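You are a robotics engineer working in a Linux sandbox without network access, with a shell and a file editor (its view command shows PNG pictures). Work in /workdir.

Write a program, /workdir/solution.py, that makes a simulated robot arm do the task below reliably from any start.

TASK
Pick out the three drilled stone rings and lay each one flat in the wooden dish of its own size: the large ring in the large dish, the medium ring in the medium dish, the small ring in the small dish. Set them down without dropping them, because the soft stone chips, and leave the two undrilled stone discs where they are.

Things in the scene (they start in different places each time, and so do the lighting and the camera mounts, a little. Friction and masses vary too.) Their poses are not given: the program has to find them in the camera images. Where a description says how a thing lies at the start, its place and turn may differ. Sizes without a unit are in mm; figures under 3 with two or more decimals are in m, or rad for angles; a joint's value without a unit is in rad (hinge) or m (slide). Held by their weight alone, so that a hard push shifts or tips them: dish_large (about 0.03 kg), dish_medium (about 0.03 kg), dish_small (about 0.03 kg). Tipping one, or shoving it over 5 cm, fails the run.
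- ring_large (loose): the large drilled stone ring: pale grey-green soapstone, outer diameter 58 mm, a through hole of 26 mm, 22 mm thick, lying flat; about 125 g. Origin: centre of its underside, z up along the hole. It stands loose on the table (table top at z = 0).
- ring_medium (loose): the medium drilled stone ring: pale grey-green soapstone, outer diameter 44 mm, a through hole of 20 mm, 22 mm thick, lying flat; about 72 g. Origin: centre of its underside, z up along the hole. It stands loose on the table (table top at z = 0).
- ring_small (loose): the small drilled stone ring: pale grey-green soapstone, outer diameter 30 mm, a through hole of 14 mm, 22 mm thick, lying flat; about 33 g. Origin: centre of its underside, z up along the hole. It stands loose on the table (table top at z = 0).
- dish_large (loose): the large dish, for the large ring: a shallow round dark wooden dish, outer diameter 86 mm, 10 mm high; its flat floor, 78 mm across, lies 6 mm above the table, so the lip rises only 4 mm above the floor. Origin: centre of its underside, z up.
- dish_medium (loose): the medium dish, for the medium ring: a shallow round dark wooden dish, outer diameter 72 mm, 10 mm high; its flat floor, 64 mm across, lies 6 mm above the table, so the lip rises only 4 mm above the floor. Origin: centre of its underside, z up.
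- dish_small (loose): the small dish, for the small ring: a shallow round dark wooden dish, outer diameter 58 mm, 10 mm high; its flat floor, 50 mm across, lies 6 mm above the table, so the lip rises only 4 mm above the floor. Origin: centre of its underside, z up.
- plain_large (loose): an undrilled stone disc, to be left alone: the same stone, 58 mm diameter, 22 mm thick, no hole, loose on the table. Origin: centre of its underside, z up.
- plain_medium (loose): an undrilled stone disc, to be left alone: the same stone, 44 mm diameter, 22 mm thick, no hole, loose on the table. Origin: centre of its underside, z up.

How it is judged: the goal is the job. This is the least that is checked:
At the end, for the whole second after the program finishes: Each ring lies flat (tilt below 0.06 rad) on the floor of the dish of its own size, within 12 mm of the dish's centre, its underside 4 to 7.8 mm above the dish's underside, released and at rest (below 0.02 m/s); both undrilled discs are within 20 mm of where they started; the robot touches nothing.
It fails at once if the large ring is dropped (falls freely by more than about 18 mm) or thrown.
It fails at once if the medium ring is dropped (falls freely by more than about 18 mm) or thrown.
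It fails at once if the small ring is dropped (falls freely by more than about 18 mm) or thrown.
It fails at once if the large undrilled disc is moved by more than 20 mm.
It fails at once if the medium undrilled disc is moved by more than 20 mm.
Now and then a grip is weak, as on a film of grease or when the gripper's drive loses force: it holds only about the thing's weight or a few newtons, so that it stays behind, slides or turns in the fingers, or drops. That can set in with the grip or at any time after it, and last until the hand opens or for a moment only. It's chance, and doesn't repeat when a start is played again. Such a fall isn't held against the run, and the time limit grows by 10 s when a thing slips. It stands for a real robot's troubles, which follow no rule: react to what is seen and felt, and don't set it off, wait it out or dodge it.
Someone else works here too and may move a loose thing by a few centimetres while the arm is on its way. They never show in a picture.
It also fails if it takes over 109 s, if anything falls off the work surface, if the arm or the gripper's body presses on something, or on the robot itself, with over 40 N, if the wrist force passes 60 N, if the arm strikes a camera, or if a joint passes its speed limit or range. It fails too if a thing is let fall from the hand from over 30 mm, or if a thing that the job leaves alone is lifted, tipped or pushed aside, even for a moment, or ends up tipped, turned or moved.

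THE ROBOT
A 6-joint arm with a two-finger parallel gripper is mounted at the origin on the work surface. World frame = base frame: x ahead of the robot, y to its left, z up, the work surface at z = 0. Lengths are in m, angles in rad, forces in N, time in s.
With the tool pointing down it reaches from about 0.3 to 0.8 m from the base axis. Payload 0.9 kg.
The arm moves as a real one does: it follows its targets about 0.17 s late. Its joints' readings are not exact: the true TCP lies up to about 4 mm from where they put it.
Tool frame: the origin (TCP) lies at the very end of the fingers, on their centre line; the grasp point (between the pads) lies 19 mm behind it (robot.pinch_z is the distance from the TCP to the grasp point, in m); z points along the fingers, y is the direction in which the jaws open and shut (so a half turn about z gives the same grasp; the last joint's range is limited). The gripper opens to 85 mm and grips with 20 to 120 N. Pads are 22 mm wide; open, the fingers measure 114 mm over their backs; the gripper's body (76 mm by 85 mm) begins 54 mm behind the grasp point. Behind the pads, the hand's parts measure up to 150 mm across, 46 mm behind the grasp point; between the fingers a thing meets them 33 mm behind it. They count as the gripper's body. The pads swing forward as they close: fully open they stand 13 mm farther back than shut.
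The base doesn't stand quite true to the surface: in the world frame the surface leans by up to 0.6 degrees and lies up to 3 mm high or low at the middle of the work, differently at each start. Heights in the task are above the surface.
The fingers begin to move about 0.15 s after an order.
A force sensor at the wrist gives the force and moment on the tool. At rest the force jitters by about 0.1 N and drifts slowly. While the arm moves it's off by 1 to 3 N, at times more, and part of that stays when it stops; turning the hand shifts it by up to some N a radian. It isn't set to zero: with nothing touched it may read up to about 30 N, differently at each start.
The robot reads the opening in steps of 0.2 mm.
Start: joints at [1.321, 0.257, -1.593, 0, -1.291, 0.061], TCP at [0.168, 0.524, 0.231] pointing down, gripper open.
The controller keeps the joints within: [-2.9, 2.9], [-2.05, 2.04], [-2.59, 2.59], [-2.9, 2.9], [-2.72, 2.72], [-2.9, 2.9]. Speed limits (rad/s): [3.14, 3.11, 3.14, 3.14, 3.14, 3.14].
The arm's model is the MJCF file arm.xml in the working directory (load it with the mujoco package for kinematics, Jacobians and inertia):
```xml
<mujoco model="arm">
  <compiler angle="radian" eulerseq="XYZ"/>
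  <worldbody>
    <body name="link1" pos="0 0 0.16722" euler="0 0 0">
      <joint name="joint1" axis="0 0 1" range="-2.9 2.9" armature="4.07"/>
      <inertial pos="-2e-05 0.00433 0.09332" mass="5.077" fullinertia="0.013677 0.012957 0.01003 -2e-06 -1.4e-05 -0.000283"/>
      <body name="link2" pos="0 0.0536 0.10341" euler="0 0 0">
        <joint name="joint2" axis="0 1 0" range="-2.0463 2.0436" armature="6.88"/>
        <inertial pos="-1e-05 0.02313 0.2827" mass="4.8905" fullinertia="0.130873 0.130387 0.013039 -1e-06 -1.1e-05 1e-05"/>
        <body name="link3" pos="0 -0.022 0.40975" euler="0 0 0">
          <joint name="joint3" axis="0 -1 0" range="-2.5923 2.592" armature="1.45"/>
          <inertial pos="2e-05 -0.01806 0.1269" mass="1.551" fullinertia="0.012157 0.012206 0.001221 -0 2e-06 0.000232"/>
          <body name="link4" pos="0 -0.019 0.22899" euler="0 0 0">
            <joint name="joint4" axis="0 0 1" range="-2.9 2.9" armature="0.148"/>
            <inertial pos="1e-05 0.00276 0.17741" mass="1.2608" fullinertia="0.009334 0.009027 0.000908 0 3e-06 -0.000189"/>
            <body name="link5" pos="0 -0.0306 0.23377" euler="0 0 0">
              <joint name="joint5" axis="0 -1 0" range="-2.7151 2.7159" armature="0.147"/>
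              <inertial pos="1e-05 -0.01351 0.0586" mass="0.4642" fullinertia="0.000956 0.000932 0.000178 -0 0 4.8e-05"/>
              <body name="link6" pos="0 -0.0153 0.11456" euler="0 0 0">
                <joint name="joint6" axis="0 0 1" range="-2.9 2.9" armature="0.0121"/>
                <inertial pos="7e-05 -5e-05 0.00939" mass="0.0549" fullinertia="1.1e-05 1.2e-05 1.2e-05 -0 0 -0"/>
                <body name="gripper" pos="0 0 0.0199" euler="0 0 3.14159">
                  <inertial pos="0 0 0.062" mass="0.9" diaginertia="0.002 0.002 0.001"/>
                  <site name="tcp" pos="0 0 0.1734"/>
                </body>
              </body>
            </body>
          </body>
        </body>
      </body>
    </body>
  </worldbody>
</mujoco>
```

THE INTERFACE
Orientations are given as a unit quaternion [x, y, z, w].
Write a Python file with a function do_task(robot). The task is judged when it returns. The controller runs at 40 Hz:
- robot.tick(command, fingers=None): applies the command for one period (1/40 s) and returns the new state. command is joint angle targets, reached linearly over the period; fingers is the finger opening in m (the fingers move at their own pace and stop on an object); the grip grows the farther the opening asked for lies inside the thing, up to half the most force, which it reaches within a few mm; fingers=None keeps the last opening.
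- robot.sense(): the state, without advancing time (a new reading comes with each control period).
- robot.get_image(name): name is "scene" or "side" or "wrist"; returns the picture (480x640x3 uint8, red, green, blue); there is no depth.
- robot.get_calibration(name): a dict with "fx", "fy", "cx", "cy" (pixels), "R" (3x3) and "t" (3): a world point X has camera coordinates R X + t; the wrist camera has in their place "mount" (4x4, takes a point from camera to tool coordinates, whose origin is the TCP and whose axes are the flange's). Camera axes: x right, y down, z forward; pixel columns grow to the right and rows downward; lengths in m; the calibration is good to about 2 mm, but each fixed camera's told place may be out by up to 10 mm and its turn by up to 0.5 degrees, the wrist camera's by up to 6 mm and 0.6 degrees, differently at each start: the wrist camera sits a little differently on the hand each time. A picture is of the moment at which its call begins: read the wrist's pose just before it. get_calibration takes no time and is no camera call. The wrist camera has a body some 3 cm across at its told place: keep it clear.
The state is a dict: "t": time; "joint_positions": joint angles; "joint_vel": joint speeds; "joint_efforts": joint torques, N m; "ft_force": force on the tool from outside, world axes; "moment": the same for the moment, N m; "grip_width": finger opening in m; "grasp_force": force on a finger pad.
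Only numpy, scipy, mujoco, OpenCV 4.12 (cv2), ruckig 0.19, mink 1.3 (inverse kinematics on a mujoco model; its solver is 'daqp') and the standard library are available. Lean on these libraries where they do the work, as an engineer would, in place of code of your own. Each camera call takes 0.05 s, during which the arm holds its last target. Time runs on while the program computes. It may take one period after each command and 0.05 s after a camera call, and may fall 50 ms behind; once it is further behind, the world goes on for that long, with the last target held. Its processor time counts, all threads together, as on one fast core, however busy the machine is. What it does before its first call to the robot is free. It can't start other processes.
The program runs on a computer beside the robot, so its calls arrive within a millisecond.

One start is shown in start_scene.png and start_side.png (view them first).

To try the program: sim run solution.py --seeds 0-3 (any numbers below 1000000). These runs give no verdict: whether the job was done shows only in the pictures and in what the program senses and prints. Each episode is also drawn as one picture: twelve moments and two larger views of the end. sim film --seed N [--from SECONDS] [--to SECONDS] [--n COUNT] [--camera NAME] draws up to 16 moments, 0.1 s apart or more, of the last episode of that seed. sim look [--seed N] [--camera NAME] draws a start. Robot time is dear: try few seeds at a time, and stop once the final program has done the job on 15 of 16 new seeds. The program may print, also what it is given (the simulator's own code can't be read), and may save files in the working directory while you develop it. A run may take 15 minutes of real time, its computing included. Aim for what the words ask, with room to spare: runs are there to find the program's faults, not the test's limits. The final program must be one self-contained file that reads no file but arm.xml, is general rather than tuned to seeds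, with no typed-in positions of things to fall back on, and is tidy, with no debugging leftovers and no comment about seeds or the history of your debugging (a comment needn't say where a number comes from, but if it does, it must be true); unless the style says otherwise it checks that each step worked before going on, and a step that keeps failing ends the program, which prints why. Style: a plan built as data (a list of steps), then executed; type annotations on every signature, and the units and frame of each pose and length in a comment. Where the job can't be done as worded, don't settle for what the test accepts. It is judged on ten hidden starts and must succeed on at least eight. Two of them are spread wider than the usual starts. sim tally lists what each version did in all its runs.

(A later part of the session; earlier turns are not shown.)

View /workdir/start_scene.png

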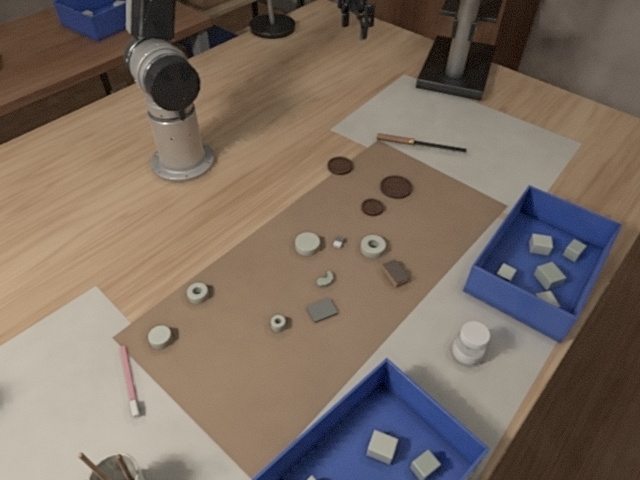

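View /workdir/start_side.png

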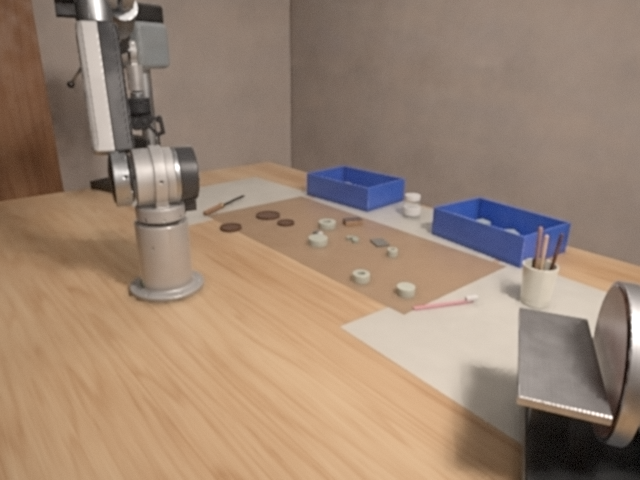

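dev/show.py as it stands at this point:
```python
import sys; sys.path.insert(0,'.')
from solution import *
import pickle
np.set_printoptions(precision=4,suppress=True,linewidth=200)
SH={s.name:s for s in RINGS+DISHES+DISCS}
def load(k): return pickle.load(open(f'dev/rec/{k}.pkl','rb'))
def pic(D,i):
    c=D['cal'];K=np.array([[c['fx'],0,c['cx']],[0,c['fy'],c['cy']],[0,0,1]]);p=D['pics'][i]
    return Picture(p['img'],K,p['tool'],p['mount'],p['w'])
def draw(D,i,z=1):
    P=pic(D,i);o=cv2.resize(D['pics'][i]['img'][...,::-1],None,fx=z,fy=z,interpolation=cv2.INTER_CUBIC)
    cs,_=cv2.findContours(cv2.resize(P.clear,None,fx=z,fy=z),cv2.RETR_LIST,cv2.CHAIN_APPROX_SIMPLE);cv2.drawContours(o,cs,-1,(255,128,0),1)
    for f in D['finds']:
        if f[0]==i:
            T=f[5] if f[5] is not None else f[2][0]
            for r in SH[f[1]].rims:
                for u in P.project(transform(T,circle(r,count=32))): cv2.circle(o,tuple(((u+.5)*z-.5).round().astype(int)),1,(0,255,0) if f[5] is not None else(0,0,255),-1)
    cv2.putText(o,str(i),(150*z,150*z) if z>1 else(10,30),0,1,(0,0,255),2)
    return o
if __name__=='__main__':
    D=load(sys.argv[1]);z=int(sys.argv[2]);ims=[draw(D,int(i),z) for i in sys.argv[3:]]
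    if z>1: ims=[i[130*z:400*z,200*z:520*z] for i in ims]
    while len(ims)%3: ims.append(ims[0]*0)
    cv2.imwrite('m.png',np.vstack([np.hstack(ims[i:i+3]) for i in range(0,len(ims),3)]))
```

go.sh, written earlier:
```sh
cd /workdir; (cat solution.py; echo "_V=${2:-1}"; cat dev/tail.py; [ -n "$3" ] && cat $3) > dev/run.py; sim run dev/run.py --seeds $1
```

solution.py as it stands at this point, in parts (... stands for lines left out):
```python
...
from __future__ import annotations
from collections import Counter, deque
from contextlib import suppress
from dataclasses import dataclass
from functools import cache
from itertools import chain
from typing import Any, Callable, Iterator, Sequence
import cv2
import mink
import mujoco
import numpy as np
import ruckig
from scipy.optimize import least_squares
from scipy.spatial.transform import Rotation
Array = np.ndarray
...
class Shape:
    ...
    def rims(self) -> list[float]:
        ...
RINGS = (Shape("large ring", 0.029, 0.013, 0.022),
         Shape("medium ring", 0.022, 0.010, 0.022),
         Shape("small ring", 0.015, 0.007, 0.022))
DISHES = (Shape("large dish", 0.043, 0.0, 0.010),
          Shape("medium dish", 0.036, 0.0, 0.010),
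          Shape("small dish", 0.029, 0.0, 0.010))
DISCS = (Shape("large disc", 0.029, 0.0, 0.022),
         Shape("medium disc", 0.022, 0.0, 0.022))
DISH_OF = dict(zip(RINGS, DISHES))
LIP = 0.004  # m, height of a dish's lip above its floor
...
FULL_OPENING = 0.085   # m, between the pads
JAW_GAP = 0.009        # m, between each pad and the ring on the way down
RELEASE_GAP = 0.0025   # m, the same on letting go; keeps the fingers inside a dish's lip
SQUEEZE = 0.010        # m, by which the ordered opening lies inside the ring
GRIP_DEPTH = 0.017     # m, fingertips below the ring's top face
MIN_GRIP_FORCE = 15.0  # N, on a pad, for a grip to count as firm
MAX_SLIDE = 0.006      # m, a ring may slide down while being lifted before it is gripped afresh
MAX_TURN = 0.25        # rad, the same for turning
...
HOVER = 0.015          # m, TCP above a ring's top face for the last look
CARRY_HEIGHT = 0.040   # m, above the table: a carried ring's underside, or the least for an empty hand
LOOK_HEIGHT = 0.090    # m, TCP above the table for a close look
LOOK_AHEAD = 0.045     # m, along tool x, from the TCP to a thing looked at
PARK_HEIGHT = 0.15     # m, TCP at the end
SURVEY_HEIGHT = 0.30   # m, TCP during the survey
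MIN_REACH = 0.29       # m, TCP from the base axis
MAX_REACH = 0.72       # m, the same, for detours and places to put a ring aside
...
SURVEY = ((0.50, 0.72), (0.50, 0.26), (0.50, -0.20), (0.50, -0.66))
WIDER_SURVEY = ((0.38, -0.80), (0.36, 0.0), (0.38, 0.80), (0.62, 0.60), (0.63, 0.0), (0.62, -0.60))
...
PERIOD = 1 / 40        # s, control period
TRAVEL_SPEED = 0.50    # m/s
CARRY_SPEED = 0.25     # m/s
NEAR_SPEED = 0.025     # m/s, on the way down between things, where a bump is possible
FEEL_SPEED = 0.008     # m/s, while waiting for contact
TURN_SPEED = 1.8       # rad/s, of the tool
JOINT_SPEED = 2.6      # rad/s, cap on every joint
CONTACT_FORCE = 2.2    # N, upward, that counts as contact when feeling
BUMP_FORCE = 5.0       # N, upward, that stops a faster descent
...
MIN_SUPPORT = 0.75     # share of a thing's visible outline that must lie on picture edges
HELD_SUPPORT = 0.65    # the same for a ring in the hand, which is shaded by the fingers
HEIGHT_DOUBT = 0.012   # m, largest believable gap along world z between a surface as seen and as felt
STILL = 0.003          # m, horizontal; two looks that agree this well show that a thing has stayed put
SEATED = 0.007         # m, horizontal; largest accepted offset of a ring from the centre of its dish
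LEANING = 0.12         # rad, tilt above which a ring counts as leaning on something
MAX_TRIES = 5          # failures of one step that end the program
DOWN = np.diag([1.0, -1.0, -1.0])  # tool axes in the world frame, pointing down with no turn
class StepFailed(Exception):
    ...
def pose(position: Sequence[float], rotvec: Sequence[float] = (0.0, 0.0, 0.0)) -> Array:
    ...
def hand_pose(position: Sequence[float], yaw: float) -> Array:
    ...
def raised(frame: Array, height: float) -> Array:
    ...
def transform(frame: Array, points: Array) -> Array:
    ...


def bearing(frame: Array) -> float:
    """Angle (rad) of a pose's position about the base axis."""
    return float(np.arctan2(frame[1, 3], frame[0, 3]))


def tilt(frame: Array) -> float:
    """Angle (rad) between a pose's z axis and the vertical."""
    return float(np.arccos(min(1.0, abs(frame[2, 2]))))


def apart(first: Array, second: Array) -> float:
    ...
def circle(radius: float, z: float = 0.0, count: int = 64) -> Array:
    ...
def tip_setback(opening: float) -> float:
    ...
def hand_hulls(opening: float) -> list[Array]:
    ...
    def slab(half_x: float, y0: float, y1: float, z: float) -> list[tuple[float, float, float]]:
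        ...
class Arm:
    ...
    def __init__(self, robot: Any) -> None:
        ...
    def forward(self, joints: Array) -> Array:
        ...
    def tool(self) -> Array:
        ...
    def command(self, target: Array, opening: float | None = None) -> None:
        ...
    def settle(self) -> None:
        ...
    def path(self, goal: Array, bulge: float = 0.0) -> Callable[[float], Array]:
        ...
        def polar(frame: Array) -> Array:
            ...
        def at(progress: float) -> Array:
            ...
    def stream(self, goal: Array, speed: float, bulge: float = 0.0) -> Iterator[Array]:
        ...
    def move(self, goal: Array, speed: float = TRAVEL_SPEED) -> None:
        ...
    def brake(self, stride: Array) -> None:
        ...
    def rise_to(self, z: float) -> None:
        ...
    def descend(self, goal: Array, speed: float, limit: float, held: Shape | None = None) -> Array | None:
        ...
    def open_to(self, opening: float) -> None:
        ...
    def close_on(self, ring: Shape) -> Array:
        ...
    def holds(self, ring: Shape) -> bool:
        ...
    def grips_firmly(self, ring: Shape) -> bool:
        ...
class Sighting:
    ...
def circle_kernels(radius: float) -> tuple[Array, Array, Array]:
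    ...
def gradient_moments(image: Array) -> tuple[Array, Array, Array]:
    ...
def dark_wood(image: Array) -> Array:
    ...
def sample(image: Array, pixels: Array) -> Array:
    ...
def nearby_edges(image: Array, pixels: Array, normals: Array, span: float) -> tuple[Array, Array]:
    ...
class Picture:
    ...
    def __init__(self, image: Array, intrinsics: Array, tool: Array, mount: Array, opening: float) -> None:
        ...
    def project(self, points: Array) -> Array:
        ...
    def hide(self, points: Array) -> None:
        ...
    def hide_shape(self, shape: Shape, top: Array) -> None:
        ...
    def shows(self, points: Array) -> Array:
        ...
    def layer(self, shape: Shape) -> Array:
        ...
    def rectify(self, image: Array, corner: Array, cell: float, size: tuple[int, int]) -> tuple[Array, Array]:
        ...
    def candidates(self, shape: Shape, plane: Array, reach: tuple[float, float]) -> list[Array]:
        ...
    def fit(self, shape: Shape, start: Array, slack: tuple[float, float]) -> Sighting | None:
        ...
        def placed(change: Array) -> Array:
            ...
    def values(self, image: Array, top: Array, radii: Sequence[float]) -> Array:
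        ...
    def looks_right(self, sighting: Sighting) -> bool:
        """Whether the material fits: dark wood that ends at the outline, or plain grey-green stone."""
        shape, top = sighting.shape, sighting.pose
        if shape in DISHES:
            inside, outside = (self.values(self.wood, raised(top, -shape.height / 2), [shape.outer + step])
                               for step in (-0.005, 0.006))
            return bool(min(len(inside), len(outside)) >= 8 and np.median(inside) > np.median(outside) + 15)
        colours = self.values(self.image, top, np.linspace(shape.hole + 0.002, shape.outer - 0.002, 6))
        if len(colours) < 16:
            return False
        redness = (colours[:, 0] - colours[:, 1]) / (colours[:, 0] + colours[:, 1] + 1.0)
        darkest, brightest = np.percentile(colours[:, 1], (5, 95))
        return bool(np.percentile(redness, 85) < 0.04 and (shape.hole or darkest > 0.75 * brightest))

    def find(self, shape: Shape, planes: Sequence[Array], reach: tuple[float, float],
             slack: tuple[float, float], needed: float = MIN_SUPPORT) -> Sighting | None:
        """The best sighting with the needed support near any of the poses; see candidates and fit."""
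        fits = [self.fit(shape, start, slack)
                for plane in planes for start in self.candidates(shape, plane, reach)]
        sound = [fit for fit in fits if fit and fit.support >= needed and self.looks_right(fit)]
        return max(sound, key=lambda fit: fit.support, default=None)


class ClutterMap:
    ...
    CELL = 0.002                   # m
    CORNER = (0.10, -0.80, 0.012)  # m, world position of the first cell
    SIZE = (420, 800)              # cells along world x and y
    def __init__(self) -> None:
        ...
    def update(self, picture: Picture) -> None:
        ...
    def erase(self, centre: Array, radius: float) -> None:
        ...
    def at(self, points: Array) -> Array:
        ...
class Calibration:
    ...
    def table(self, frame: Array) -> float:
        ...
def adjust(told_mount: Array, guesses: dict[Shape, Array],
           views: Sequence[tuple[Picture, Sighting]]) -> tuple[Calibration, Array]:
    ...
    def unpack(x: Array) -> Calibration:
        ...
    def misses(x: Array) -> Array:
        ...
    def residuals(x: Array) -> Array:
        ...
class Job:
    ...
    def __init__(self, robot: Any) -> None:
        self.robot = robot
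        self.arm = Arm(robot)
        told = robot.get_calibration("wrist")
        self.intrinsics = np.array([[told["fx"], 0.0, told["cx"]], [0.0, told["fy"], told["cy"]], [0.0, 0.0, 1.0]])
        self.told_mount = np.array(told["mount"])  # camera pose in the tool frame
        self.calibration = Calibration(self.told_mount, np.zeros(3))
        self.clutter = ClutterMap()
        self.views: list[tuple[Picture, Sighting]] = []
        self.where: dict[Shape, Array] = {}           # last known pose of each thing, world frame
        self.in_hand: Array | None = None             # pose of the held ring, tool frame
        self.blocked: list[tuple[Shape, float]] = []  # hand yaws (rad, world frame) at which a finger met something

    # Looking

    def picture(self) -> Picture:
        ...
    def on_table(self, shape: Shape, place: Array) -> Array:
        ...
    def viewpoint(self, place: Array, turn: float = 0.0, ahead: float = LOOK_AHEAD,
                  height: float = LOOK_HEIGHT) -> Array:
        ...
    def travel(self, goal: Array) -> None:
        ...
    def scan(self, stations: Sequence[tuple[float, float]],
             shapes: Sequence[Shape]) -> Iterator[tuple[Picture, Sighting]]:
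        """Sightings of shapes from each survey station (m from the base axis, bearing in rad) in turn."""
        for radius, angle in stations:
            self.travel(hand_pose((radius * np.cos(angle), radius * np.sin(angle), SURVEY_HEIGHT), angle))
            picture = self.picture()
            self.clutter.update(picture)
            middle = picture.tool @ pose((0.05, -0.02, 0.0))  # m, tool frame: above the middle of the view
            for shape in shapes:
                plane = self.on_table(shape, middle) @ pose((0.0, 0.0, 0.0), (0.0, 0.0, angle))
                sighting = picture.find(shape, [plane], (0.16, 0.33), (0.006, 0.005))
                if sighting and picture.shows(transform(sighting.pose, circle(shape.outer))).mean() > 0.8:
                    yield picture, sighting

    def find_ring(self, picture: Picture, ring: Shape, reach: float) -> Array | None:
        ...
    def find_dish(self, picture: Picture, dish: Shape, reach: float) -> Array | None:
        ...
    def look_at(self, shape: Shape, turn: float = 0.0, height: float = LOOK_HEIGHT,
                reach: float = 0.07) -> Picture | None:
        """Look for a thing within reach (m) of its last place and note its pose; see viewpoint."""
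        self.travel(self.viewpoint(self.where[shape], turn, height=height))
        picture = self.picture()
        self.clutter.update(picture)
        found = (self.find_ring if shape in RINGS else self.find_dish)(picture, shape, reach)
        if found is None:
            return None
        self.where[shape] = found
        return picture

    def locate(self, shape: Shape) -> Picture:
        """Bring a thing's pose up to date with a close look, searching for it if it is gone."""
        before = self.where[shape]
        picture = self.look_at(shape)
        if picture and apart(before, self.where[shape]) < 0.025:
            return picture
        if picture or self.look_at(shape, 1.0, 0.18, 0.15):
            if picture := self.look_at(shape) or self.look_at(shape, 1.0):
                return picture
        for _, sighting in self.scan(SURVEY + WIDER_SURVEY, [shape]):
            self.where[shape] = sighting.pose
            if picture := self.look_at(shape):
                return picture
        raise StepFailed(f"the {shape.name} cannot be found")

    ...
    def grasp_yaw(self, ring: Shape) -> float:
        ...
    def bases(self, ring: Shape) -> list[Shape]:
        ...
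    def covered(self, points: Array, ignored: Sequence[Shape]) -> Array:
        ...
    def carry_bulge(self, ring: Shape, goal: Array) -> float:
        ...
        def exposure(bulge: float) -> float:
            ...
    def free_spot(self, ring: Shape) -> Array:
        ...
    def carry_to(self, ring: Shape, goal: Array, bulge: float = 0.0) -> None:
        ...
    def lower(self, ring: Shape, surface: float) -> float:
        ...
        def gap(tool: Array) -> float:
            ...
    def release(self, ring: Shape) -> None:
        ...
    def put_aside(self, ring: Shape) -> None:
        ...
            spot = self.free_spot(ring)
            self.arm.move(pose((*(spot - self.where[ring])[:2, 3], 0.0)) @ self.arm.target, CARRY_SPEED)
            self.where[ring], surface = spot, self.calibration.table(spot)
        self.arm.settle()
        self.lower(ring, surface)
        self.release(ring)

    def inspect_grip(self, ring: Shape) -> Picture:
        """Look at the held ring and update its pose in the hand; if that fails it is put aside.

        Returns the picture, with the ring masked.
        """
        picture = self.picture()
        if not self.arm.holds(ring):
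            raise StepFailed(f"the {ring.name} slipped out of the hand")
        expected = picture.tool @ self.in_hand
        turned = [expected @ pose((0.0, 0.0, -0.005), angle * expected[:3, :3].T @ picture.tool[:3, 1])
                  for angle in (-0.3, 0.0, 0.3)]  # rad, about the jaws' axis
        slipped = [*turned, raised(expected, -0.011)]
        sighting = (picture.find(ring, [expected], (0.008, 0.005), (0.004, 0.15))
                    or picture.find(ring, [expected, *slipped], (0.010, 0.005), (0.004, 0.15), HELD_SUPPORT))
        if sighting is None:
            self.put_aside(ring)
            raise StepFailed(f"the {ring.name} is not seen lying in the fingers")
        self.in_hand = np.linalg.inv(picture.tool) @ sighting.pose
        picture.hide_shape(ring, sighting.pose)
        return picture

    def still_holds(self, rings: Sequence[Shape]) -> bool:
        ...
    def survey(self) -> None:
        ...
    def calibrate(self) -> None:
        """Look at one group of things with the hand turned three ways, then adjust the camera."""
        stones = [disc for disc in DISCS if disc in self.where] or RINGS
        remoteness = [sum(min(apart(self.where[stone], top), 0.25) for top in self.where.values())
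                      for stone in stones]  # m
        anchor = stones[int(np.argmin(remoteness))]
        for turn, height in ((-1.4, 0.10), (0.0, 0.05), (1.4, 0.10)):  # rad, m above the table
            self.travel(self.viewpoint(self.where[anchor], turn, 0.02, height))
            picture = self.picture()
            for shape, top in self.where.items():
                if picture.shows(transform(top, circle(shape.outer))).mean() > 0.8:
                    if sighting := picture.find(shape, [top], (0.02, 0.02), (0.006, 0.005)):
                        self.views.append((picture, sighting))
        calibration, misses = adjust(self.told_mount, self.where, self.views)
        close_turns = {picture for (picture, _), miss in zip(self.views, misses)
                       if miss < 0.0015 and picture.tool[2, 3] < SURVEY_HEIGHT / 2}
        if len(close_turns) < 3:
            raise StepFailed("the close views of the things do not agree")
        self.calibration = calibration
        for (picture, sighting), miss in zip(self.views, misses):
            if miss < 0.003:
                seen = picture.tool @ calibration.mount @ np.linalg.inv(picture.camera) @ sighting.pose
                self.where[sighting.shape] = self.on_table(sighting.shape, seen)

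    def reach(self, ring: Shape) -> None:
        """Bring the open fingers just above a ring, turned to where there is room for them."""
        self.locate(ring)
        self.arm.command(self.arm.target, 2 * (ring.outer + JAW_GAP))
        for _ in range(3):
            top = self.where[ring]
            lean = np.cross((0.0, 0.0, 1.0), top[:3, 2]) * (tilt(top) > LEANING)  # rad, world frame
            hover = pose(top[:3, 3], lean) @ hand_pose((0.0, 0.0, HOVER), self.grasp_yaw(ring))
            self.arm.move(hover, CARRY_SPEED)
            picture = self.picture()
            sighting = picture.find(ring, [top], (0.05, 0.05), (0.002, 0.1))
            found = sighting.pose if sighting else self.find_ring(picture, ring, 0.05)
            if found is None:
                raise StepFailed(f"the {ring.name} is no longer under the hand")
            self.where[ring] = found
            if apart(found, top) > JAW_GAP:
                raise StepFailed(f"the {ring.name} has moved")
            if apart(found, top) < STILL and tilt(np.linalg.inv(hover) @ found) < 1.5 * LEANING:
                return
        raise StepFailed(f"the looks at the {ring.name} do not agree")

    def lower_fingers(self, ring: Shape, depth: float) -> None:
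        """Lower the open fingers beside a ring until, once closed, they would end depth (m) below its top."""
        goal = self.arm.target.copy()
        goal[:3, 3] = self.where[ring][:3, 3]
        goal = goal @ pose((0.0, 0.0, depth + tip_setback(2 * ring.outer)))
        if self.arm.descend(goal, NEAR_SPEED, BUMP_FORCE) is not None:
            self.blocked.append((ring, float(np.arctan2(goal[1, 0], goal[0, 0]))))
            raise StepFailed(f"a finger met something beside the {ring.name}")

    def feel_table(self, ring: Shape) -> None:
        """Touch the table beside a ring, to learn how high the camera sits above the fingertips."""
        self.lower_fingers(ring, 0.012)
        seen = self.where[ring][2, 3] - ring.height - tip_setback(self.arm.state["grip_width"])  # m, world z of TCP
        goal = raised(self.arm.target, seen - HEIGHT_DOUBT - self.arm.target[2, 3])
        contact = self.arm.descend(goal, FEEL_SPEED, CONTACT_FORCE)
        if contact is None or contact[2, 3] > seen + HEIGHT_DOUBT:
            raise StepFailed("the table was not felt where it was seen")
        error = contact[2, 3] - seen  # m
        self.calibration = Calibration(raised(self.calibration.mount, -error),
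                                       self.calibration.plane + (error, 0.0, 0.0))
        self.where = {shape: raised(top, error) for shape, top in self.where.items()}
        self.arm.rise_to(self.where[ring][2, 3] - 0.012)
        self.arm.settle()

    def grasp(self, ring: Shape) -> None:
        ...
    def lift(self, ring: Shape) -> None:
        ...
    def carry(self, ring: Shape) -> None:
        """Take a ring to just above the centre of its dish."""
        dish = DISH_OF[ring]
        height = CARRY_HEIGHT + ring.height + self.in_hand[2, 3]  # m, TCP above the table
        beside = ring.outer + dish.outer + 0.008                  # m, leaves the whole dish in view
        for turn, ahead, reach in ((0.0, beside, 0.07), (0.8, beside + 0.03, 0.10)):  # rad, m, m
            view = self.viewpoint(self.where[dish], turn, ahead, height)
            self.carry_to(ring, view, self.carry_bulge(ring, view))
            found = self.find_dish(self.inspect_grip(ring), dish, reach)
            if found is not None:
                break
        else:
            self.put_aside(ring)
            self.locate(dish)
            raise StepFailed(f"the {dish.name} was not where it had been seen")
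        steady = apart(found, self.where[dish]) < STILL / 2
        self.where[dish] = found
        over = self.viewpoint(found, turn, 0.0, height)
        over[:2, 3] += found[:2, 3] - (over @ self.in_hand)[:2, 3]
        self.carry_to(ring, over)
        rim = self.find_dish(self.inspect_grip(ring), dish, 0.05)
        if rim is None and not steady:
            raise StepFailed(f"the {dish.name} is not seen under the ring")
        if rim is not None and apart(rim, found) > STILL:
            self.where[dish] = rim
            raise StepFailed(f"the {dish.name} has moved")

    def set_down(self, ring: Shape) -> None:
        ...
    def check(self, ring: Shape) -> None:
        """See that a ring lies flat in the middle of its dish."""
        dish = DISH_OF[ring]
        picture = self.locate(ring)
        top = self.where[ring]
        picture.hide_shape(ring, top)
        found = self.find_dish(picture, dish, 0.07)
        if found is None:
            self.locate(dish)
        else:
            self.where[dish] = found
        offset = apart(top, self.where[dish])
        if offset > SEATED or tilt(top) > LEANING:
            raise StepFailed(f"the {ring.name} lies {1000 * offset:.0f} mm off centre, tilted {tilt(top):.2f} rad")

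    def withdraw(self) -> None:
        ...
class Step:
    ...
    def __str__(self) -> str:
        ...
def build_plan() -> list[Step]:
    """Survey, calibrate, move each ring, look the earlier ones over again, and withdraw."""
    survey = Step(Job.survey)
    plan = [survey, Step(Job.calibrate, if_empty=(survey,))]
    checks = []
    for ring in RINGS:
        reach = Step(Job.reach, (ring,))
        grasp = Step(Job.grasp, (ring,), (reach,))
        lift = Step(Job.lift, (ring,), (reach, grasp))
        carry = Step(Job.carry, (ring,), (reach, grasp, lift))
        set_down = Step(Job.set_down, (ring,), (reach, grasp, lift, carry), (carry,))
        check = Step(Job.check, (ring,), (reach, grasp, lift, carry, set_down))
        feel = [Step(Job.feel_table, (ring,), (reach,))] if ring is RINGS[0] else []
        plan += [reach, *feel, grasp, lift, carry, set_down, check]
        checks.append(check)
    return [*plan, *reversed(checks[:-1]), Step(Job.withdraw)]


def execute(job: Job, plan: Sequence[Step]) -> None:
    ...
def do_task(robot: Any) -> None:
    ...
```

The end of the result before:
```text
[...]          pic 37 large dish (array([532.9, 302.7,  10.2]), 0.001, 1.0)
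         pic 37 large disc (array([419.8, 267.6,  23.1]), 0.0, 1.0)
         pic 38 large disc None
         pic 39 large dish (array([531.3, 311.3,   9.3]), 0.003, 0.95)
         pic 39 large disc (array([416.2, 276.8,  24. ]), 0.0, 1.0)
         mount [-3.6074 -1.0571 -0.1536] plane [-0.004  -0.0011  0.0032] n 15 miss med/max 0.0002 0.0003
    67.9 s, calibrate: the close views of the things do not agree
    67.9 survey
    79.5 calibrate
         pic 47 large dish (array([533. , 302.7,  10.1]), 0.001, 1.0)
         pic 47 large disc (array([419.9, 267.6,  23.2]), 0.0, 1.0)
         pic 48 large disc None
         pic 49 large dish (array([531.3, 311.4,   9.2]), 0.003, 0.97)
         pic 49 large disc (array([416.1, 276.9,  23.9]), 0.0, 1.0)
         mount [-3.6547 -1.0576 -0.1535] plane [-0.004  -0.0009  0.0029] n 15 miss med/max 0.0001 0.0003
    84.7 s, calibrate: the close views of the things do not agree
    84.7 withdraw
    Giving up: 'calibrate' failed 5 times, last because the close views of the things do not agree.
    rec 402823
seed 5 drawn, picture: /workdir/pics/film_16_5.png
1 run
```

```bash
cd /workdir; python dev/show.py 402823 1 7 8 9; python - <<'E'
import sys; sys.path.insert(0,'dev')
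from show import *
D=load(402823);P=pic(D,8);f=[f for f in D['finds'] if f[0]==8][0];sh=SH[f[1]]
for st in P.candidates(sh,f[2][0],f[3]):
    x=P.fit(sh,st,f[4]);c=P.values(P.image,x.pose,np.linspace(.002,sh.outer-.002,6));print(x.support,P.looks_right(x),np.percentile(c[:,1],(5,95)))
E
```

View /workdir/m.png

```text
0.9375 False [155.1311 207.8733]
0.578125 False [130.67   206.8818]
0.59375 False [133.2619 207.1324]
```

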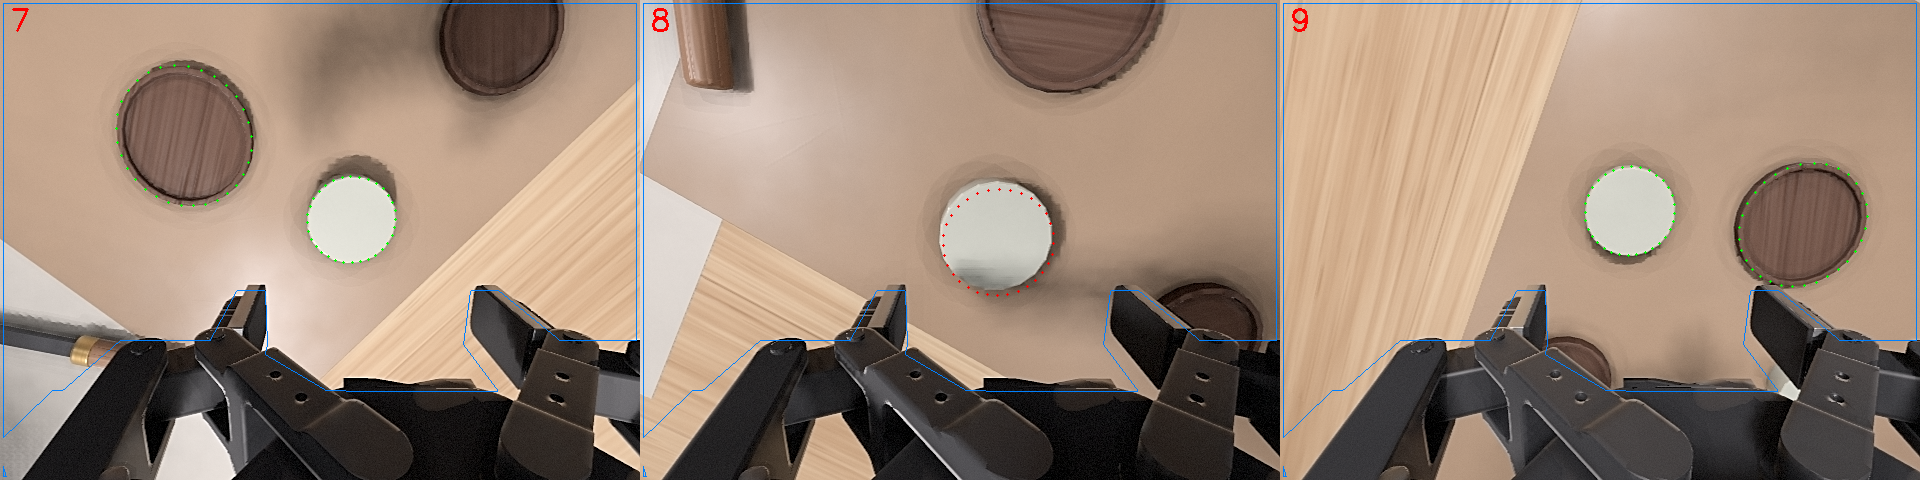

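```bash
cd /workdir; python - <<'E'
exec(open('dev/ed.py').read())
rep('''"""Whether the material fits: dark wood that ends at the outline, or plain grey-green stone."""''','''"""Whether a dish is dark wood up to its outline, a stone grey-green, and a disc undrilled."""''')
rep('''        colours = self.values(self.image, top, np.linspace''','''        if shape in DISCS:
            drilled = self.fit(RINGS[DISCS.index(shape)], top, (0.003, 0.005))
            if drilled and drilled.support > MIN_SUPPORT:
                return False
        colours = self.values(self.image, top, np.linspace''')
span("        darkest, brightest =","\n    def find(self","        return bool(np.percentile(redness, 85) < 0.04)\n")
span("        stones = [disc for disc in DISCS","        for turn, height in ((-1.4",'''        def drawback(stone: Shape) -> tuple[int, bool, float]:
            remoteness = sum(min(apart(self.where[stone], top), 0.25) for top in self.where.values())  # m
            return self.anchors.count(stone), stone in RINGS, remoteness

        anchor = min((shape for shape in self.where if shape not in DISHES), key=drawback)
        self.anchors.append(anchor)
''')
span("        close_turns =","        self.calibration = calibration",'''        agreeing = [sighting for (picture, sighting), miss in zip(self.views, misses)
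                    if sighting.shape == anchor and miss < 0.0015 and picture.tool[2, 3] < SURVEY_HEIGHT / 2]
        if len(agreeing) < 2:
            raise StepFailed(f"the close views of the {anchor.name} do not agree")
''')
rep('''    survey = Step(Job.survey)
    plan = [survey, Step(Job.calibrate, if_empty=(survey,))]''','''    plan = [Step(Job.survey), Step(Job.calibrate)]''')
rep('''at which a finger met something
''','''at which a finger met something
        self.anchors: list[Shape] = []                # stones that the calibration has been tried on
        self.unseen: set[Shape] = set()               # rings that once could not be made out in the hand
''')
span("    def inspect_grip(self","        picture = self.picture()\n        if not self.arm.holds",'''    def inspect_grip(self, ring: Shape) -> Picture:
        """Look at the held ring and update its pose in the hand; returns the picture, ring masked.

        A ring that is felt but not seen is gripped afresh once; after that the feel has to do.
        """
''')
span("        if sighting is None:\n            self.put_aside(ring)","        return picture\n\n    def still_holds",'''        if sighting:
            self.in_hand = np.linalg.inv(picture.tool) @ sighting.pose
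        elif ring not in self.unseen:
            self.unseen.add(ring)
            self.put_aside(ring)
            raise StepFailed(f"the {ring.name} is not seen lying in the fingers")
        picture.hide_shape(ring, picture.tool @ self.in_hand)
''')
rep('''        self.locate(ring)
        self.arm.command(self.arm.target, 2 *''','''        before = self.where[ring]
        self.locate(ring)
        steady = apart(before, self.where[ring]) < STILL / 3
        self.arm.command(self.arm.target, 2 *''')
rep('''            if found is None:
                raise StepFailed(f"the {ring.name} is no longer''','''            if found is None and steady:
                return  # two earlier looks agree on its place, and the way down is guarded
            if found is None:
                raise StepFailed(f"the {ring.name} is no longer''')
rep('''        for turn, ahead, reach in ((0.0, beside, 0.07), (0.8, beside + 0.03, 0.10)):  # rad, m, m
            view = self.viewpoint(self.where[dish], turn, ahead, height)''','''        for turn, farther in ((0.0, 0.0), (0.8, 0.03), (-0.8, 0.03)):  # rad, m
            view = self.viewpoint(self.where[dish], turn, beside + farther, height)''')
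rep("self.inspect_grip(ring), dish, reach)","self.inspect_grip(ring), dish, 0.07 + farther)")
rep('''            self.blocked.append((ring, float(np.arctan2(goal[1, 0], goal[0, 0]))))
''','''            self.blocked.append((ring, heading(goal)))
''')
rep('''            raise StepFailed("the table was not felt''','''            self.blocked.append((ring, heading(goal)))
            raise StepFailed("the table was not felt''')
rep('''def tilt(frame''','''def heading(frame: Array) -> float:
    """Yaw (rad) of a pose's x axis about the vertical."""
    return float(np.arctan2(frame[1, 0], frame[0, 0]))


def tilt(frame''')
save()
E
python - <<'E'
import sys,glob; sys.path.insert(0,'dev')
from show import *
for k in glob.glob('dev/rec/*.pkl'):
  D=pickle.load(open(k,'rb'));R={}
  for f in D['finds']:
    if 'disc' in f[1] and f[0]<10:
      x=pic(D,f[0]).find(SH[f[1]],f[2],f[3],f[4]); R.setdefault(f[1],[]).append(x and tuple((x.pose[:2,3]*100).round().astype(int).tolist()))
  print(k[8:],R)
E
bash dev/go.sh 5 1 dev/inj2.py | cut -c1-200
```

```text
386610.pkl {'large disc': [(61, 24), (61, 24), (61, 24), None], 'medium disc': [(47, 32), (47, 31), None, None, (47, 31), (47, 32), (47, 32)]}
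11.pkl {'large disc': [None, None, (62, -29), (62, -29)], 'medium disc': [None, (58, 0), (58, 0), (57, 0), (58, 1), (58, 1), (59, 0)]}
390291.pkl {'large disc': [None, None, (41, -15), (41, -16)], 'medium disc': [(62, 26), (62, 26), (62, 26), None, (62, 25), (62, 26), (61, 26)]}
391745.pkl {'large disc': [None, (44, -4), (44, -4), (44, -4)], 'medium disc': [None, (44, -18), (44, -18), (43, -18), (44, -18), (44, -18), (44, -18)]}
370004.pkl {'large disc': [None, None, (62, -29), (62, -29)], 'medium disc': [None, (58, 0), (58, 0), (57, 1), (58, 1), (58, 1), (59, 0)]}
396491.pkl {'large disc': [None, None, (63, -29), (63, -29)], 'medium disc': [(63, 18), (63, 18), (63, 19), None, (63, 19), (63, 18), (63, 18)]}
405988.pkl {'large disc': [(45, 17), (45, 17), (45, 17), None], 'medium disc': [None, (46, -2), (46, -2), (46, -2), (47, -2), (46, -2), (46, -2)]}
403520.pkl {'large disc': [None, None, (63, -22), (63, -22), (63, -22), (63, -22), (63, -22)], 'medium disc': [None, (61, -3), (61, -3), (61, -3)]}
382891.pkl {'large disc': [(46, 16), (46, 15), (45, 15), None, (45, 16), (46, 16), (46, 16)], 'medium disc': [None, None, (64, -25), (64, -25)]}
402823.pkl {'large disc': [(42, 27), None, (42, 27), (42, 27), (42, 28)], 'medium disc': [(60, 19), None]}
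seed 5: ran (85.59 s, 0.72 s of it while the program computed)
  peaks (forces smoothed over 0.04 s; joint_speed as a share of its limit): {'wrist_N': 18.95, 'joint_speed': 0.64}
  printed:
    0.0 survey
    12.1 calibrate
         pic 7 large dish (array([533. , 302.7,  10.1]), 0.001, 0.98)
         pic 7 large disc (array([419.8, 267.6,  23.2]), 0.0, 1.0)
         pic 8 large disc (array([421.8, 274. ,  23.4]), 0.0, 0.94)
         pic 9 large dish (array([531.4, 311.4,   9.3]), 0.003, 0.95)
         pic 9 large disc (array([416.2, 276.9,  24. ]), 0.0, 1.0)
         mount [-3.6221 -0.9224 -0.1477] plane [-0.0038 -0.001   0.0035] n 16 miss med/max 0.0002 0.0004
    17.3 reach large ring
         pic 10 large ring (array([ 435.3, -268.7,   17.5]), 0.002, 0.98)
         pic 11 large ring (array([ 434.8, -268.5,   16.7]), 0.007, 0.99)
    20.8 feel_table large ring
         descend 0.025 goal -0.1 contact False f -0.3 0.7 0.1
         descend 0.008 goal -27.1 contact -10.6 f -0.5 11.3 11.3
    24.8 grasp large ring
         descend 0.025 goal -0.6 contact False f -0.2 0.3 0.2
         plane [ 0.0007 -0.001   0.0035] w 0.056126 gf 63.676727414131165
    26.3 lift large ring
         pic 12 large ring (array([ 434.2, -267.4,   64. ]), 0.017, 0.97)
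         in_hand [ -1.   -0.3 -20.3] 0.017
    27.1 carry large ring
         pic 13 large ring (array([430.7, 291.4,  64. ]), 0.018, 0.82)
         pic 13 large dish (array([531.7, 306.3,  11.7]), 0.001, 0.88)
         pic 14 large ring (array([531.2, 306.7,  64.1]), 0.016, 0.96)
         pic 14 large dish (array([530.5, 306.3,  11.3]), 0.0, 1.0)
         in_hand [ -0.5  -0.1 -20.5] 0.017
    31.6 set_down large ring
         descend 0.025 goal 13.6 contact False f -0.5 0.6 0.0
         descend 0.008 goal 3.6 contact 12.5 f -0.1 7.6 7.6
    34.6 check large ring
         pic 15 large ring (array([531.9, 306.5,  33.2]), 0.001, 1.0)
         pic 15 large dish (array([531. , 306.7,  11.6]), 0.001, 1.0)
         offset large ring [ 0.9 -0.3 21.6] 0.001
    35.6 reach medium ring
         pic 16 medium ring (array([465.6, -70.1,  22.7]), 0.001, 0.99)
         pic 17 medium ring (array([464.9, -70. ,  21.9]), 0.008, 1.0)
    38.8 grasp medium ring
         descend 0.025 goal 2.7 contact False f -0.2 0.8 0.2
         plane [ 0.0007 -0.001   0.0035] w 0.041778 gf 60.676661878824234
    41.3 lift medium ring
         pic 18 medium ring (array([464.8, -69.8,  66.1]), 0.016, 0.97)
         in_hand [ -0.1  -0.2 -19. ] 0.016
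    42.1 carry medium ring
    44.1 s, carry medium ring: the medium ring slipped out of the hand
    44.1 reach medium ring
         pic 19 medium ring (array([377.8,  62. ,  23. ]), 0.002, 0.98)
         pic 20 medium ring (array([378.3,  62. ,  23.6]), 0.001, 1.0)
         pic 21 medium ring (array([377.2,  62.3,  23.2]), 0.011, 0.99)
    47.9 grasp medium ring
         descend 0.025 goal 4.1 contact False f -0.5 0.3 -0.3
         plane [ 0.0007 -0.001   0.0035] w 0.041989 gf 60.71622669696808
    50.4 lift medium ring
         pic 22 medium ring (array([376.9,  62.2,  65.6]), 0.018, 0.98)
         in_hand [  0.1  -0.1 -17.8] 0.018
    51.2 carry medium ring
         pic 23 medium ring (array([330.8, 135.6,  63.2]), 0.038, 0.91)
         pic 23 medium dish (array([429.7, 128.2,  11. ]), 0.0, 1.0)
         pic 24 medium ring (array([429.4, 128.7,  63.1]), 0.034, 0.91)
         pic 24 medium dish (array([428.3, 128.1,  10.7]), 0.0, 1.0)
         in_hand [  0.    0.1 -17.8] 0.034
    54.0 set_down medium ring
         descend 0.025 goal 15.9 contact False f -1.1 0.0 -0.7
         descend 0.008 goal 5.9 contact 11.9 f -0.1 10.7 10.5
    57.4 check medium ring
         pic 25 medium ring (array([430.2, 129.1,  31. ]), 0.0, 0.98)
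         pic 25 medium dish (array([429.1, 128.2,  10.9]), 0.0, 1.0)
         offset medium ring [ 1.1  1.  20.1] 0.0
    58.4 reach small ring
         pic 26 small ring (array([703.3, -69.8,  25. ]), 0.001, 0.98)
         pic 27 small ring (array([702.7, -70. ,  23.4]), 0.015, 0.98)
    61.4 grasp small ring
         descend 0.025 goal 5.8 contact False f -0.5 0.3 0.1
         plane [ 0.0007 -0.001   0.0035] w 0.028063 gf 58.948926609009504
    63.9 lift small ring
         pic 28 small ring (array([702.5, -69.6,  65.4]), 0.011, 0.93)
         in_hand [ -0.3  -0.2 -17. ] 0.011
    64.7 carry small ring
    66.6 s, carry small ring: the small ring slipped out of the hand
    66.6 reach small ring
         pic 29 small ring (array([567.5, -83.9,  22.1]), 0.001, 0.99)
         pic 30 small ring (array([567.6, -84.1,  24.7]), 0.001, 0.97)
         pic 31 small ring (array([567.2, -84.2,  23.1]), 0.023, 0.98)
    69.7 grasp small ring
         descend 0.025 goal 5.6 contact False f -0.6 0.8 -0.3
         plane [ 0.0007 -0.001   0.0035] w 0.027219 gf 59.035916721622925
    72.2 lift small ring
         pic 32 small ring (array([566.9, -83.6,  65.4]), 0.017, 0.93)
         in_hand [ -0.4  -0.4 -16.7] 0.017
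    73.0 carry small ring
         pic 33 small ring None
         pic 33 small ring (array([ 495. , -100.3,   58.6]), 0.016, 0.73)
         pic 33 small dish (array([ 583.3, -141.6,    9.9]), 0.0, 1.0)
         pic 34 small ring (array([ 583.7, -141.3,   59.8]), 0.013, 0.79)
         pic 34 small dish (array([ 581.7, -141.3,    9.6]), 0.0, 0.92)
         in_hand [ -1.3   0.1 -14.6] 0.014
    75.8 set_down small ring
         descend 0.025 goal 17.4 contact False f -0.1 0.6 0.2
         descend 0.008 goal 7.4 contact 11.7 f -0.2 9.0 8.7
    79.3 check small ring
         pic 35 small ring (array([ 584.8, -142.1,   29.9]), 0.001, 0.96)
         pic 35 small dish (array([ 582.8, -141.4,    9.7]), 0.0, 1.0)
         offset small ring [ 2.1 -0.7 20.2] 0.001
    80.3 check medium ring
         pic 36 medium ring (array([430.1, 129.1,  31. ]), 0.0, 0.97)
         pic 36 medium dish (array([429.1, 128.1,  10.9]), 0.0, 1.0)
         offset medium ring [ 1.1  1.  20.1] 0.0
    81.9 check large ring
         pic 37 large ring (array([532. , 306.4,  33.2]), 0.001, 1.0)
         pic 37 large dish (array([531. , 306.8,  11.6]), 0.001, 0.98)
         offset large ring [ 0.9 -0.4 21.6] 0.001
    83.2 withdraw
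    Done at 84.2 s: each ring was seen lying in its dish.
    rec 402823
seed 5 drawn, picture: /workdir/pics/film_17_5.png
1 run
```

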